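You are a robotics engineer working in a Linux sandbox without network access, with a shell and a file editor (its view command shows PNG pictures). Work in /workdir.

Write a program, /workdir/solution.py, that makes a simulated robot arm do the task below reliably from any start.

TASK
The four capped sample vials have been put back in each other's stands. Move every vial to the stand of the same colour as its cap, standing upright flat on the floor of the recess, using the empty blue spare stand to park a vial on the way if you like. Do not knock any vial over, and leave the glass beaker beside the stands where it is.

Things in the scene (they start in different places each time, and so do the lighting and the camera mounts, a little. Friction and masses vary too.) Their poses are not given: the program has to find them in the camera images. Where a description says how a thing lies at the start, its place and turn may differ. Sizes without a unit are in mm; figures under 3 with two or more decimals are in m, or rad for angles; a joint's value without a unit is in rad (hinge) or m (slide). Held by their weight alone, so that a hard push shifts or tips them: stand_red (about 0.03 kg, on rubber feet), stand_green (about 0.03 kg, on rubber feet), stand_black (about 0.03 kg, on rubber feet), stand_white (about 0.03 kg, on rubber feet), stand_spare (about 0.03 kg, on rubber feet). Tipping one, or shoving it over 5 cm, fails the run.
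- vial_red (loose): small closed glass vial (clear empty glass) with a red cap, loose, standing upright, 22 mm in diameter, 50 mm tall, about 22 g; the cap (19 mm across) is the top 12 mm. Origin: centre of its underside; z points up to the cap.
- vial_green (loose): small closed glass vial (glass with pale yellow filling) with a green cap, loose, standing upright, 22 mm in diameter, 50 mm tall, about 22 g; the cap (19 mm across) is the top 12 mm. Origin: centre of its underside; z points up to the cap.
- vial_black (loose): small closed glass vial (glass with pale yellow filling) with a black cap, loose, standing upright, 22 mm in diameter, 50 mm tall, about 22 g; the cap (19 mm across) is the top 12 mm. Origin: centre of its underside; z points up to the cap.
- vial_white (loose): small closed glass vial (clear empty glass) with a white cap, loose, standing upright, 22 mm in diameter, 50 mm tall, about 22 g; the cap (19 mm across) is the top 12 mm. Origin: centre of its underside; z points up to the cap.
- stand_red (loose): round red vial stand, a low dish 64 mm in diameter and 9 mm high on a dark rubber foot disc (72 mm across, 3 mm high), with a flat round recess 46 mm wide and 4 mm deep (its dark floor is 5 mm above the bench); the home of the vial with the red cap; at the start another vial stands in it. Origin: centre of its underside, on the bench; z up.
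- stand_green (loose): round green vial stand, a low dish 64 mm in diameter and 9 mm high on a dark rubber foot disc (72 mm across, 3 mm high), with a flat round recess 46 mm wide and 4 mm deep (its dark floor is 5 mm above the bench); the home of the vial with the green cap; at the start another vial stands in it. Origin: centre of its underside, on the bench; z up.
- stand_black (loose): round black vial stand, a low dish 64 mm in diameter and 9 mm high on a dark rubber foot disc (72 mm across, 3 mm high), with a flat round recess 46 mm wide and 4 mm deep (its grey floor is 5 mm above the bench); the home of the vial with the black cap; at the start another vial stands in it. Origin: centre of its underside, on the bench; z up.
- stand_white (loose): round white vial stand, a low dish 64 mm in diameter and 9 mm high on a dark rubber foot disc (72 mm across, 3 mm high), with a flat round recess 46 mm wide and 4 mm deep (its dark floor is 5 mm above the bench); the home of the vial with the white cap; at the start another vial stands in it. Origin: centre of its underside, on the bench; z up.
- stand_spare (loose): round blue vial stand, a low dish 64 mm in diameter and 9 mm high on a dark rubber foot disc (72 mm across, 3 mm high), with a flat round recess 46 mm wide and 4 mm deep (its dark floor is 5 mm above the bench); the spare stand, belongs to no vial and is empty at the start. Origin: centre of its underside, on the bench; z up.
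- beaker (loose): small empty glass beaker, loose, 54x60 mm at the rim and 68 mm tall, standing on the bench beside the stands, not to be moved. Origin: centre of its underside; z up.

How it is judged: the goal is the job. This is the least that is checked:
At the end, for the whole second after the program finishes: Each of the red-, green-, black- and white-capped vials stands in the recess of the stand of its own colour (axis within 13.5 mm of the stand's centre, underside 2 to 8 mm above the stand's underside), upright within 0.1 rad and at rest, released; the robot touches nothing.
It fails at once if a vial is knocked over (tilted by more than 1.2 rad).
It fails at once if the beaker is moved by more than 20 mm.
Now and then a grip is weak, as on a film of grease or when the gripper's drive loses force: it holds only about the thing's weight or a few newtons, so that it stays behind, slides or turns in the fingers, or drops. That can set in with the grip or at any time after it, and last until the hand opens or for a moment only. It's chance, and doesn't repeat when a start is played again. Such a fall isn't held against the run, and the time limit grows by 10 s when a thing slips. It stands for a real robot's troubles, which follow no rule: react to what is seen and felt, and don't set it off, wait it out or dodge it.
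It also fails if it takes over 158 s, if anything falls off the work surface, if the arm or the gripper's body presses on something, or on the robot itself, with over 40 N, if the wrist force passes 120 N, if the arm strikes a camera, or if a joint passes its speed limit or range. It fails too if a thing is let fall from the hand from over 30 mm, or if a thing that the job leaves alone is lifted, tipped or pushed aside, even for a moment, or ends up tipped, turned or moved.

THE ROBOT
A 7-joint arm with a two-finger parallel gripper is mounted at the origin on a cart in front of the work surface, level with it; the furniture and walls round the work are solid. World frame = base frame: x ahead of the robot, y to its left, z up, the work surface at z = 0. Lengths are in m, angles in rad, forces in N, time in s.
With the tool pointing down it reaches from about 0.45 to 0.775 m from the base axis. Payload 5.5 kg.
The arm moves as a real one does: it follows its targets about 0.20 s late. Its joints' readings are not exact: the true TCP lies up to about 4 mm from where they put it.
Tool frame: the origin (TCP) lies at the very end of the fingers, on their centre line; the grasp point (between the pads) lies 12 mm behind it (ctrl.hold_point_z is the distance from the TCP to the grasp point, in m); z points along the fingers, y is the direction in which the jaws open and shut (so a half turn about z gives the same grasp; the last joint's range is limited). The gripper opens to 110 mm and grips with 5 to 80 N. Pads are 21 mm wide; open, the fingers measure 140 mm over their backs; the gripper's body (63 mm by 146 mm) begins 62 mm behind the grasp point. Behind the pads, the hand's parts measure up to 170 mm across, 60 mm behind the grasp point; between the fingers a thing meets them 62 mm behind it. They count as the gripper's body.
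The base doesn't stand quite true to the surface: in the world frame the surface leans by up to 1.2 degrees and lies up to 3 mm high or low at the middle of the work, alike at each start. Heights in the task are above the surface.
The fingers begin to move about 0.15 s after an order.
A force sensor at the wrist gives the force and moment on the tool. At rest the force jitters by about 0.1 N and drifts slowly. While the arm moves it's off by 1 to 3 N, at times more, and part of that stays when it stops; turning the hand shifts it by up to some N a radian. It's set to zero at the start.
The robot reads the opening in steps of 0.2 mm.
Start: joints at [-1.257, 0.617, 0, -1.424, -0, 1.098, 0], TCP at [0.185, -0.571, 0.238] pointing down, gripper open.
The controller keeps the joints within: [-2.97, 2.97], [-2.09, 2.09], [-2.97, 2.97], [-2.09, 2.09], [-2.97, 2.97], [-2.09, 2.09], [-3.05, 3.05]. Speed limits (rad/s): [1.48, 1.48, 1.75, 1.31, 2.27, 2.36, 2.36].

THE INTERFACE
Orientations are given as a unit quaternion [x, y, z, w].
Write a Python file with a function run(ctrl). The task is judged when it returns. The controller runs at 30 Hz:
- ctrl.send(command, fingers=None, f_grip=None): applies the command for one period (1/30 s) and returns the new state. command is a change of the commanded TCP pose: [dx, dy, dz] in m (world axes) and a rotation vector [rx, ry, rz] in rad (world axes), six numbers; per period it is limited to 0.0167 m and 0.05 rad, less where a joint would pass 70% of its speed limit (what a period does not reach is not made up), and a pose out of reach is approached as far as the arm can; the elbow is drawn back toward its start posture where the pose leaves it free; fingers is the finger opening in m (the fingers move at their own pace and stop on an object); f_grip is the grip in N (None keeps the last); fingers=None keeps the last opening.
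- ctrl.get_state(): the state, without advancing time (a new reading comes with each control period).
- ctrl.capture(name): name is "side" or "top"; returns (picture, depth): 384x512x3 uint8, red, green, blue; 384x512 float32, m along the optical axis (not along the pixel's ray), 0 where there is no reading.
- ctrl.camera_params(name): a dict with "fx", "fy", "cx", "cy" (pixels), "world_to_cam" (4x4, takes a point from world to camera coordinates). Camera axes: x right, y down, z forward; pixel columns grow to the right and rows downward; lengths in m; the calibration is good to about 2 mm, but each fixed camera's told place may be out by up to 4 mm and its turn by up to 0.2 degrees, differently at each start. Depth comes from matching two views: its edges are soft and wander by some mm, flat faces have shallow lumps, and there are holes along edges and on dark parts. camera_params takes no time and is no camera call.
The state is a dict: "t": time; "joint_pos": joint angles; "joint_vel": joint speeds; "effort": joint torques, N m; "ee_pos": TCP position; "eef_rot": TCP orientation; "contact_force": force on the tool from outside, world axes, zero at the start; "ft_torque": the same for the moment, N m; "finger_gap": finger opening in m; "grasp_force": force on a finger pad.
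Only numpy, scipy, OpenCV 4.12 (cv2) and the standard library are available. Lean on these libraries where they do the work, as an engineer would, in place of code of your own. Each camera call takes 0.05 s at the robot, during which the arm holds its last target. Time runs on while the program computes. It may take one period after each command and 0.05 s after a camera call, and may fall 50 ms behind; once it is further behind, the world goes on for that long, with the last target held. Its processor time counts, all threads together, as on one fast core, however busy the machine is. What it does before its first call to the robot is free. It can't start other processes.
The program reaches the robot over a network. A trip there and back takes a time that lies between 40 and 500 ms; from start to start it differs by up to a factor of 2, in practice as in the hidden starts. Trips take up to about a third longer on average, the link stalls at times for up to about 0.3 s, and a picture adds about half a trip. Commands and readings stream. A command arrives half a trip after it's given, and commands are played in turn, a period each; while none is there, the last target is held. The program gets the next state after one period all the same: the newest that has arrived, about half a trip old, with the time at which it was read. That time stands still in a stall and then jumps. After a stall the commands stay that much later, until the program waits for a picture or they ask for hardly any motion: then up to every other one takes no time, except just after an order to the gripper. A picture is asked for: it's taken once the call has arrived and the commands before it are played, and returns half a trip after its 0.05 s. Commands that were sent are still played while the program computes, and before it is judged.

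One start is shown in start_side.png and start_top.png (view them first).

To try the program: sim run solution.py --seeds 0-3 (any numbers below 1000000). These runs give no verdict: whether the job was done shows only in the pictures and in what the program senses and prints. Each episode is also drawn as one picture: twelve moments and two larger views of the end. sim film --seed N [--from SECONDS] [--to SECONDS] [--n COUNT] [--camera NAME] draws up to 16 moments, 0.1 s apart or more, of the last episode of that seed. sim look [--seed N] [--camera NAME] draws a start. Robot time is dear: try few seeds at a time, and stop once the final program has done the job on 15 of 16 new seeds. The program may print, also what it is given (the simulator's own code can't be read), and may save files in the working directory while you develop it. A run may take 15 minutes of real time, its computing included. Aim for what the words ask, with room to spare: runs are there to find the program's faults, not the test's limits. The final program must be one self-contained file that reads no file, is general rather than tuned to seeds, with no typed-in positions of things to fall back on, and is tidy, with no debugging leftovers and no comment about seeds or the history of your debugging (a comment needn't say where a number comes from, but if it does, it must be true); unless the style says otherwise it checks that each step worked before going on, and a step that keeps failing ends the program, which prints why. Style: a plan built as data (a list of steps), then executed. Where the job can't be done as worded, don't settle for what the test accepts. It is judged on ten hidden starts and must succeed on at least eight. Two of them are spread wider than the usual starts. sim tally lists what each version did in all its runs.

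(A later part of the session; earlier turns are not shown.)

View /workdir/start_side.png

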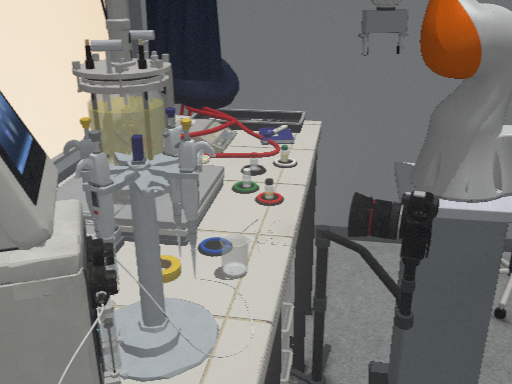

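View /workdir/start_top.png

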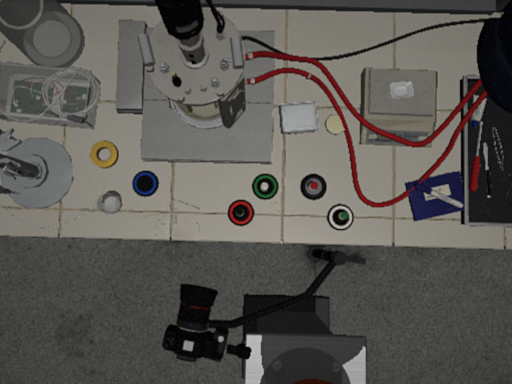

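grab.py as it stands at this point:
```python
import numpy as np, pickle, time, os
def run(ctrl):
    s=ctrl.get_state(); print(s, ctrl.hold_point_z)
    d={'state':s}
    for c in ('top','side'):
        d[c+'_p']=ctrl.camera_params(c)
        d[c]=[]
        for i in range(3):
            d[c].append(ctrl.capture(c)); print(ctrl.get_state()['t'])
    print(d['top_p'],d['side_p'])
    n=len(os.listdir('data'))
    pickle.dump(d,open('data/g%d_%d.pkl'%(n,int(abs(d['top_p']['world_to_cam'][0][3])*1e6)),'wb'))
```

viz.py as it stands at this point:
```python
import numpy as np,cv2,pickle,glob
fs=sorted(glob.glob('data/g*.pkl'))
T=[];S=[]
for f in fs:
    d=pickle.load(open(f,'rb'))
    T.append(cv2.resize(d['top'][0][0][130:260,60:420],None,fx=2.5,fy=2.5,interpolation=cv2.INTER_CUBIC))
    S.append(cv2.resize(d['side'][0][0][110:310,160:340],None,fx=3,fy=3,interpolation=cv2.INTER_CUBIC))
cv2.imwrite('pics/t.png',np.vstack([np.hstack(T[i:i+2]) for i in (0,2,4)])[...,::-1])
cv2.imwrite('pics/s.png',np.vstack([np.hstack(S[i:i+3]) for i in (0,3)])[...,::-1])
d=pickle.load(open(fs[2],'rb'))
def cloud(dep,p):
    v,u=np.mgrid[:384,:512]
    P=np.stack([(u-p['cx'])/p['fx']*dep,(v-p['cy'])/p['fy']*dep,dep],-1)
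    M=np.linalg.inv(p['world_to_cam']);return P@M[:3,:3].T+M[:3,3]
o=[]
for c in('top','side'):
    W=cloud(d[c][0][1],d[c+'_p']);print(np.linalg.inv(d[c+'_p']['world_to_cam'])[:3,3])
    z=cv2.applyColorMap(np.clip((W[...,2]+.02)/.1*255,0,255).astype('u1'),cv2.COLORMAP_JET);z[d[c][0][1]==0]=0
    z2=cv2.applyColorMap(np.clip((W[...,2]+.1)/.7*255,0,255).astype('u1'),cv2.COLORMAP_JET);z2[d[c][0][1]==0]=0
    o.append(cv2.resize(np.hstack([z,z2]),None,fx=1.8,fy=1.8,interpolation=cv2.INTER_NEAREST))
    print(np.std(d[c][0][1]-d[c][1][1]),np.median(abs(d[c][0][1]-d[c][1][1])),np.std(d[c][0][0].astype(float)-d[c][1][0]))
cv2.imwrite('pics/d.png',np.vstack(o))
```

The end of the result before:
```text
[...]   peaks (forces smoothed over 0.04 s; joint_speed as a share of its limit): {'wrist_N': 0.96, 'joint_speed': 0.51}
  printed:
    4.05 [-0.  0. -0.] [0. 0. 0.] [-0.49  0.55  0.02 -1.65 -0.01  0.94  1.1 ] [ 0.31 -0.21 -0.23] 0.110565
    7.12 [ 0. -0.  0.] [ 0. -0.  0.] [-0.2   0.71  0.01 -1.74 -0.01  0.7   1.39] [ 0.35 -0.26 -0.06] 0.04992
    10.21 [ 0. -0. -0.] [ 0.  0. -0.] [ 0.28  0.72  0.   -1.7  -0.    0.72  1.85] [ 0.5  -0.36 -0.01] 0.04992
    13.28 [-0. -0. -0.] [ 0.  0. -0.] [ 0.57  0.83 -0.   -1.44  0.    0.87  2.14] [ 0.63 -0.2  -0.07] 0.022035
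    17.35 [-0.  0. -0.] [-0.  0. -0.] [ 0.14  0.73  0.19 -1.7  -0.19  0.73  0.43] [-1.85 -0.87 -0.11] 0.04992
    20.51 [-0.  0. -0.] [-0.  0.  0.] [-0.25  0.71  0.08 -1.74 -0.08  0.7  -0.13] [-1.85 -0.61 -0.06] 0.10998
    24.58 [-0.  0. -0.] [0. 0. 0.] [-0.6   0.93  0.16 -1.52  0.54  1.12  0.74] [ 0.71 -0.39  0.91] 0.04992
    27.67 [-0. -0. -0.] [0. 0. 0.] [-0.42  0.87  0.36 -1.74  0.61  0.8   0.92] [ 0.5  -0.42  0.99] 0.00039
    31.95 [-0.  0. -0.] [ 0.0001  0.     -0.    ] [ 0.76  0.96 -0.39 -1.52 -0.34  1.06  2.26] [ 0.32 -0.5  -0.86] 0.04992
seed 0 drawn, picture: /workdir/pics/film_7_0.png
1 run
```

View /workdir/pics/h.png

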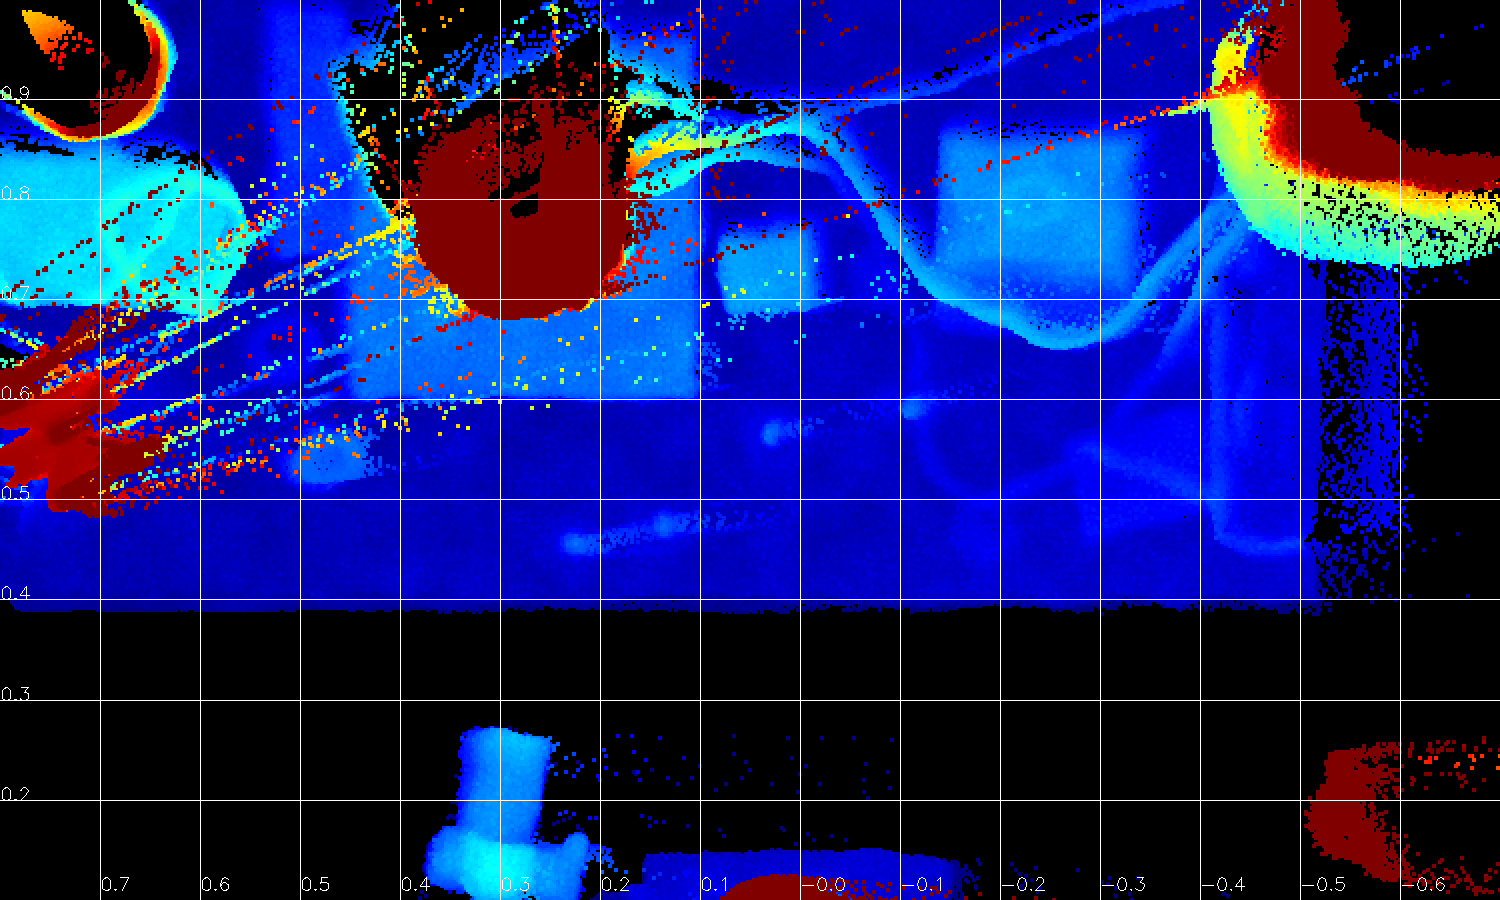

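```bash
cd /workdir; cat > viz3.py <<'E'
import numpy as np,cv2,pickle
log,shots,tp,sp=pickle.load(open('data/e.pkl','rb'))
def proj(P,p):
    c=p['world_to_cam'][:3,:3]@P+p['world_to_cam'][:3,3];return np.array([p['fx']*c[0]/c[2]+p['cx'],p['fy']*c[1]/c[2]+p['cy']])
for k,p,name in((1,tp,'t'),(2,sp,'s')):
    o=[]
    for sh in shots[1:]:
        u=proj(sh[0]['ee_pos'],p);im=cv2.copyMakeBorder(sh[k][0],100,100,100,100,0)
        a,b=np.round(u).astype(int)
        h=55
        off=0 if k==1 else 25
        c=cv2.resize(im[b+100-h-off:b+100+h-off,a+100-h:a+100+h],None,fx=5,fy=5,interpolation=cv2.INTER_CUBIC)
        cv2.circle(c,(int((u[0]-a+h+.5)*5),int((u[1]-b+h+off+.5)*5)),3,(255,0,255),-1);o.append(c)
    cv2.imwrite('pics/%s.png'%name,np.vstack([np.hstack(o[i:i+3]) for i in(0,3,6)])[...,::-1])
for p,s in log[80:125]: print(round(s['t'],3),(s['ee_pos']-p).round(4),s['contact_force'].round(2))
E
python3 viz3.py
```

View /workdir/pics/t.png

View /workdir/pics/s.png

View /workdir/pics/film_7_0.png

```text
2.917 [-0.0178 -0.0198  0.0023] [ 1.46  0.18 -0.29]
2.958 [-0.016  -0.0178  0.0021] [0.54 0.29 0.34]
2.983 [-0.0155 -0.0173  0.002 ] [ 0.75 -0.39  0.17]
3.025 [-0.0138 -0.0153  0.0018] [ 0.68 -0.5   0.8 ]
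3.05 [-0.0131 -0.0146  0.0017] [ 0.77 -0.31  0.5 ]
3.083 [-0.0119 -0.0132  0.0015] [1.26 0.89 0.27]
3.117 [-0.0106 -0.0117  0.0014] [ 1.14  0.2  -0.43]
3.158 [-0.0088 -0.0098  0.0011] [ 0.52  0.13 -0.55]
3.183 [-0.0079 -0.0087  0.001 ] [ 0.74 -0.05 -0.4 ]
3.225 [-0.0061 -0.0068  0.0008] [ 0.83 -0.34  0.14]
3.25 [-0.0052 -0.0057  0.0007] [0.95 0.04 0.17]
3.292 [-0.0038 -0.0042  0.0005] [ 0.86  0.27 -0.19]
3.317 [-0.0031 -0.0034  0.0004] [ 1.12 -0.37 -0.21]
3.35 [-0.0023 -0.0026  0.0003] [ 0.66 -0.2   0.1 ]
3.392 [-0.0016 -0.0018  0.0002] [0.57 0.   0.1 ]
3.417 [-0.0013 -0.0014  0.0002] [0.39 0.03 0.02]
3.45 [-0.001  -0.001   0.0001] [0.43 0.01 0.03]
3.483 [-0.0007 -0.0008  0.0001] [ 0.42  0.19 -0.01]
3.517 [-0.0005 -0.0006  0.0001] [ 0.4   0.09 -0.2 ]
3.55 [-0.0004 -0.0004  0.    ] [ 0.51 -0.17 -0.11]
3.583 [-0.0003 -0.0003  0.    ] [ 0.37 -0.18 -0.01]
3.617 [-0.0002 -0.0002  0.    ] [ 0.25 -0.06 -0.11]
3.65 [-0.0001 -0.0002  0.    ] [ 0.28 -0.06 -0.13]
3.683 [-0.0001 -0.0001  0.    ] [ 0.38 -0.03 -0.11]
3.717 [-0.0001 -0.0001  0.    ] [ 0.27  0.   -0.18]
3.75 [-0.0001 -0.0001  0.    ] [ 0.42 -0.1  -0.36]
3.783 [-0. -0.  0.] [ 0.29 -0.35 -0.17]
3.817 [-0. -0.  0.] [ 0.47 -0.02 -0.11]
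3.85 [-0. -0. -0.] [ 0.28 -0.13 -0.14]
3.883 [-0. -0. -0.] [ 0.34 -0.22 -0.13]
3.917 [-0. -0. -0.] [ 0.3  -0.11 -0.29]
3.95 [-0. -0. -0.] [ 0.35 -0.09 -0.14]
3.983 [-0. -0. -0.] [ 0.38 -0.21 -0.12]
4.017 [-0. -0. -0.] [ 0.16 -0.09 -0.19]
4.05 [-0.  0. -0.] [ 0.31 -0.21 -0.23]
4.325 [-0.     -0.0001  0.0001] [ 0.26 -0.16 -0.25]
4.358 [-0.0001 -0.0005  0.0004] [ 0.36 -0.06 -0.15]
4.4 [-0.0003 -0.0011  0.0008] [ 0.16 -0.1   0.05]
4.425 [-0.0005 -0.0019  0.0014] [ 0.26 -0.18  0.01]
4.458 [-0.0008 -0.0029  0.0021] [ 0.36 -0.27  0.04]
4.492 [-0.0011 -0.004   0.003 ] [ 0.2  -0.21 -0.09]
4.525 [-0.0014 -0.0053  0.0039] [ 0.35 -0.18  0.11]
4.558 [-0.0017 -0.0066  0.0048] [ 0.52 -0.15  0.03]
4.592 [-0.0021 -0.0079  0.0058] [ 0.54 -0.52 -0.03]
4.625 [-0.0024 -0.0092  0.0067] [ 0.42 -0.82  0.23]
```

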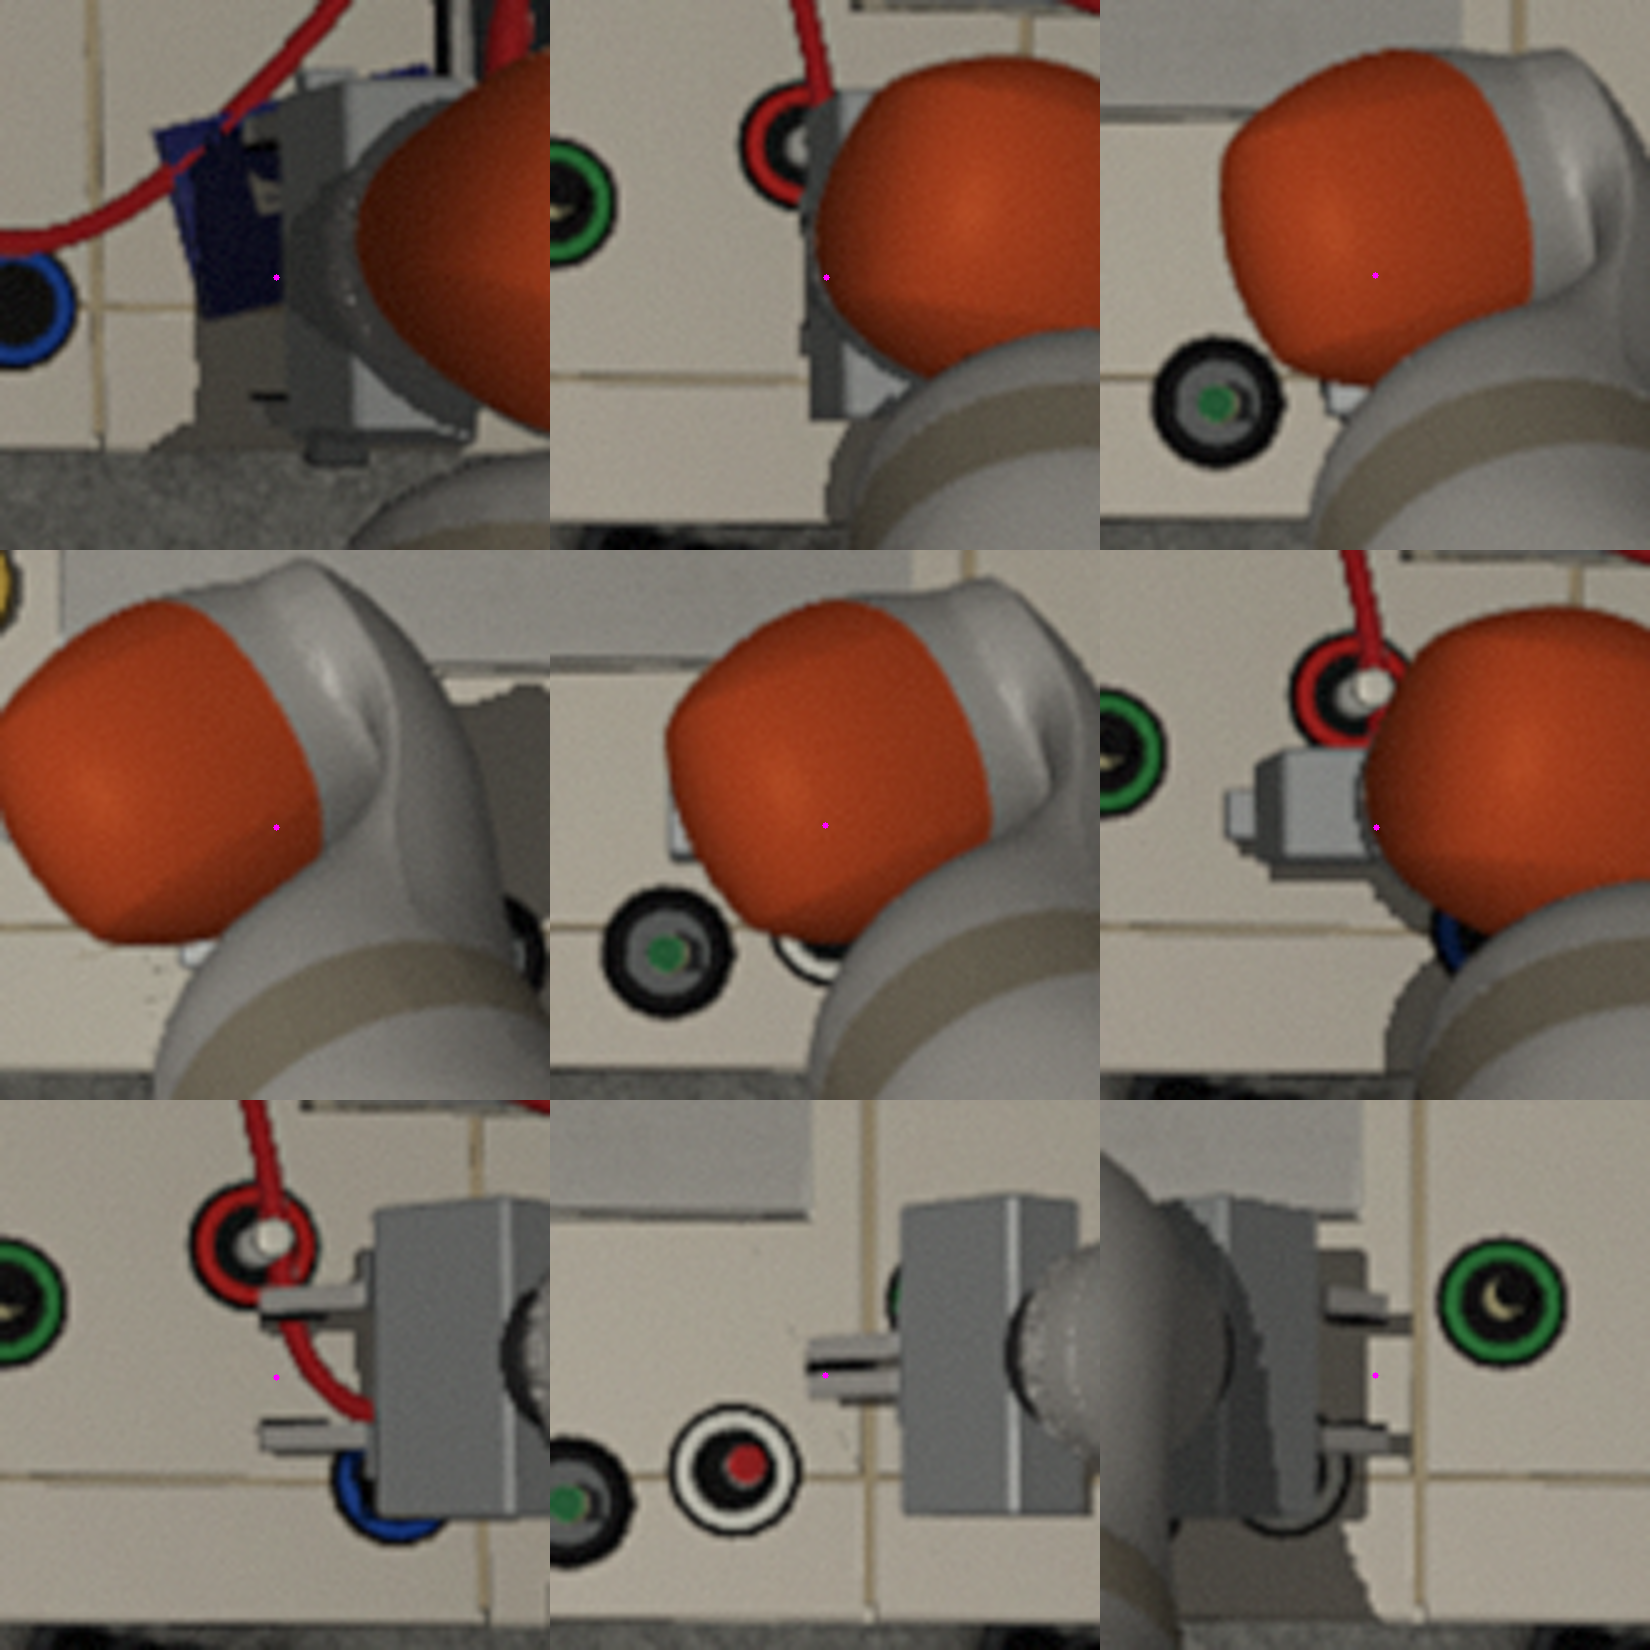

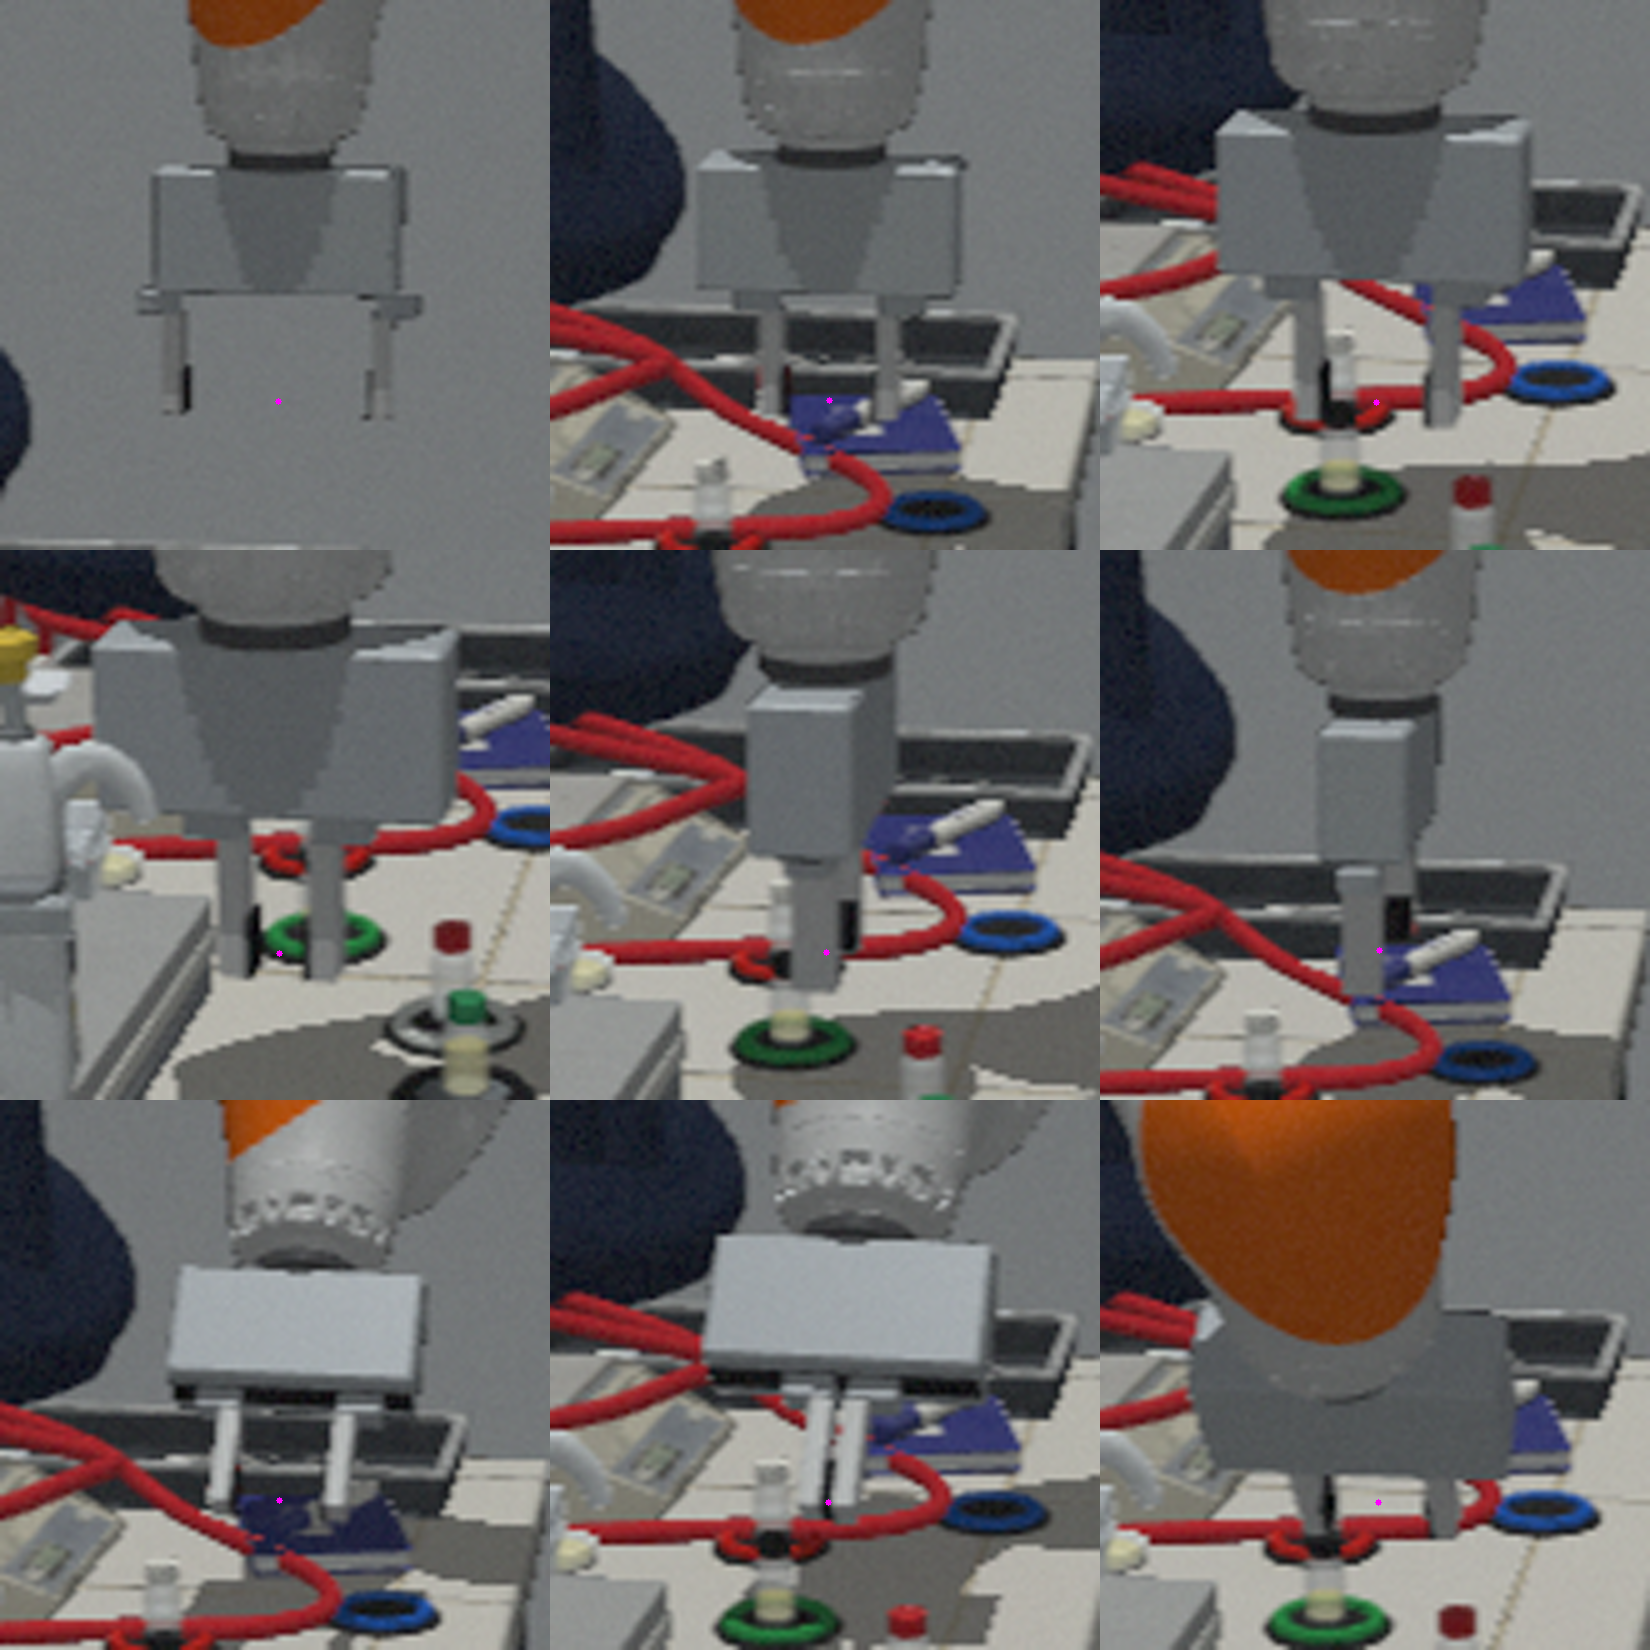

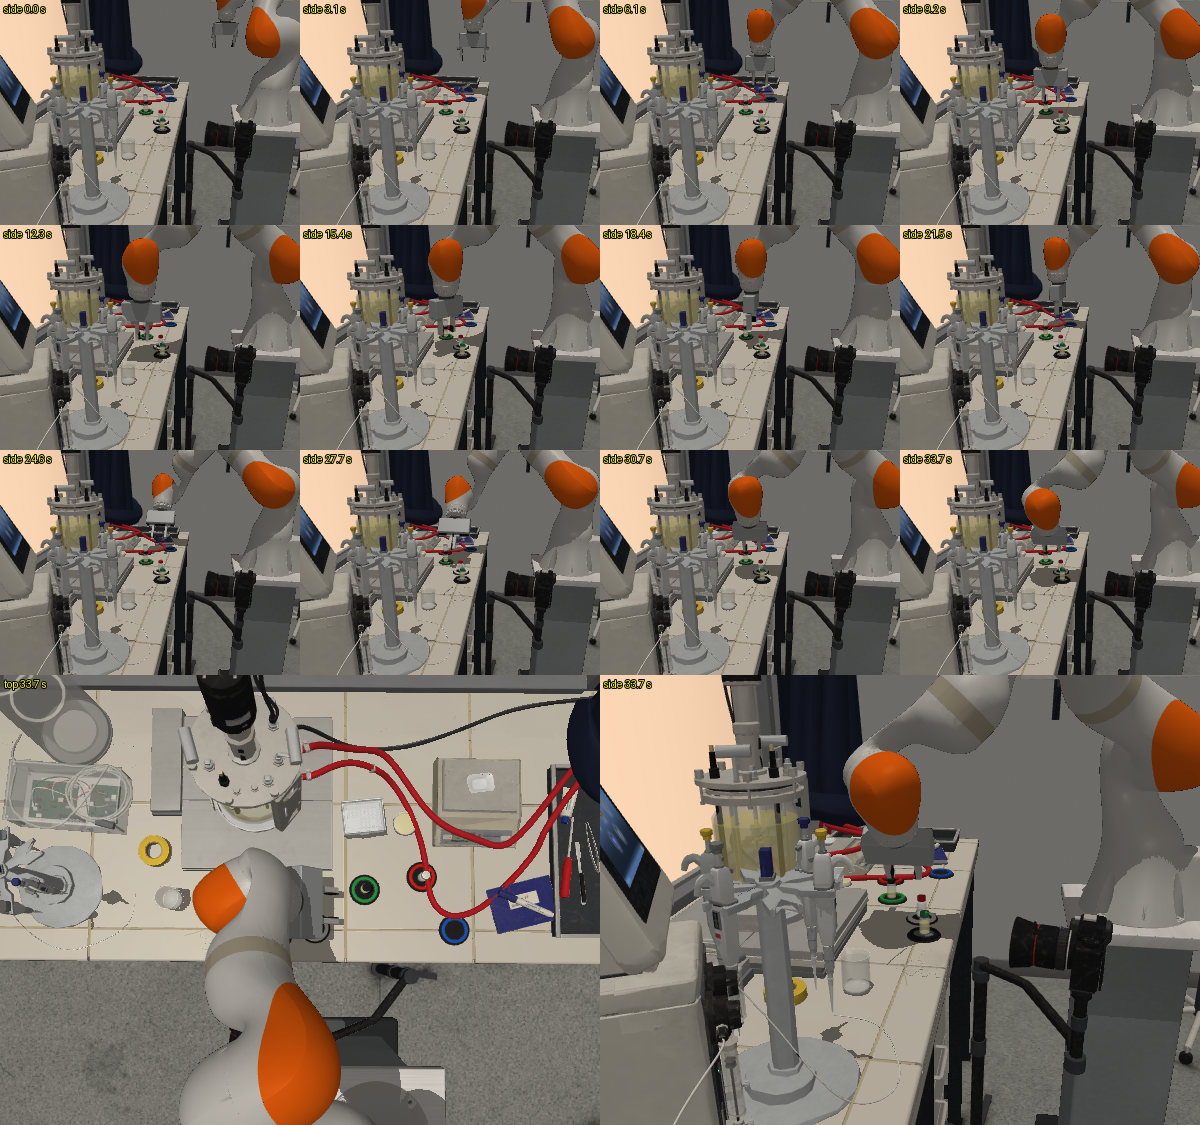

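```bash
cd /workdir; cat > grab.py <<'E'
import numpy as np, pickle
def run(ctrl):
    d={}
    for c in ('top','side'):
        d[c+'_p']=ctrl.camera_params(c)
        d[c]=[ctrl.capture(c) for i in range(2)]
    k=int(abs(d['top_p']['world_to_cam'][0][3])*1e6); print(k)
    pickle.dump(d,open('data/gg_%d.pkl'%k,'wb'))
E
sim run grab.py --seeds 6-29 | grep -v -e peaks -e printed | paste - - 
cat > viz.py <<'E'
import numpy as np,cv2,pickle,glob
fs=sorted(glob.glob('data/gg*.pkl'))
T=[]
for f in fs:
    d=pickle.load(open(f,'rb'))
    T.append(cv2.resize(d['top'][0][0][140:250,70:430],None,fx=1.7,fy=1.7,interpolation=cv2.INTER_CUBIC))
cv2.imwrite('pics/t.png',np.vstack([np.hstack(T[i:i+3]) for i in range(0,24,3)])[...,::-1])
E
python3 viz.py
```

View /workdir/pics/t.png

```text
seed 6: ran (1.85 s)	    143820
seed 7: ran (1.83 s)	    149982
seed 8: ran (1.77 s)	    170328
seed 9: ran (1.78 s)	    174687
seed 10: ran (1.85 s)	    158671
seed 11: ran (1.77 s)	    162006
seed 12: ran (1.77 s)	    144532
seed 13: ran (1.78 s)	    180933
seed 14: ran (1.75 s)	    180944
seed 15: ran (1.77 s)	    175184
seed 16: ran (1.75 s)	    168482
seed 17: ran (1.81 s)	    178063
seed 18: ran (1.75 s)	    182028
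seed 19: ran (1.76 s)	    173183
seed 20: ran (1.74 s)	    154993
seed 21: ran (1.79 s)	    142113
seed 22: ran (1.78 s)	    160000
seed 23: ran (1.81 s)	    130273
seed 24: ran (1.77 s)	    179131
seed 25: ran (1.86 s)	    139274
seed 26: ran (1.77 s)	    163052
seed 27: ran (1.83 s)	    134175
seed 28: ran (1.79 s)	    159426
seed 29: ran (1.76 s)	    165916
24 run
```

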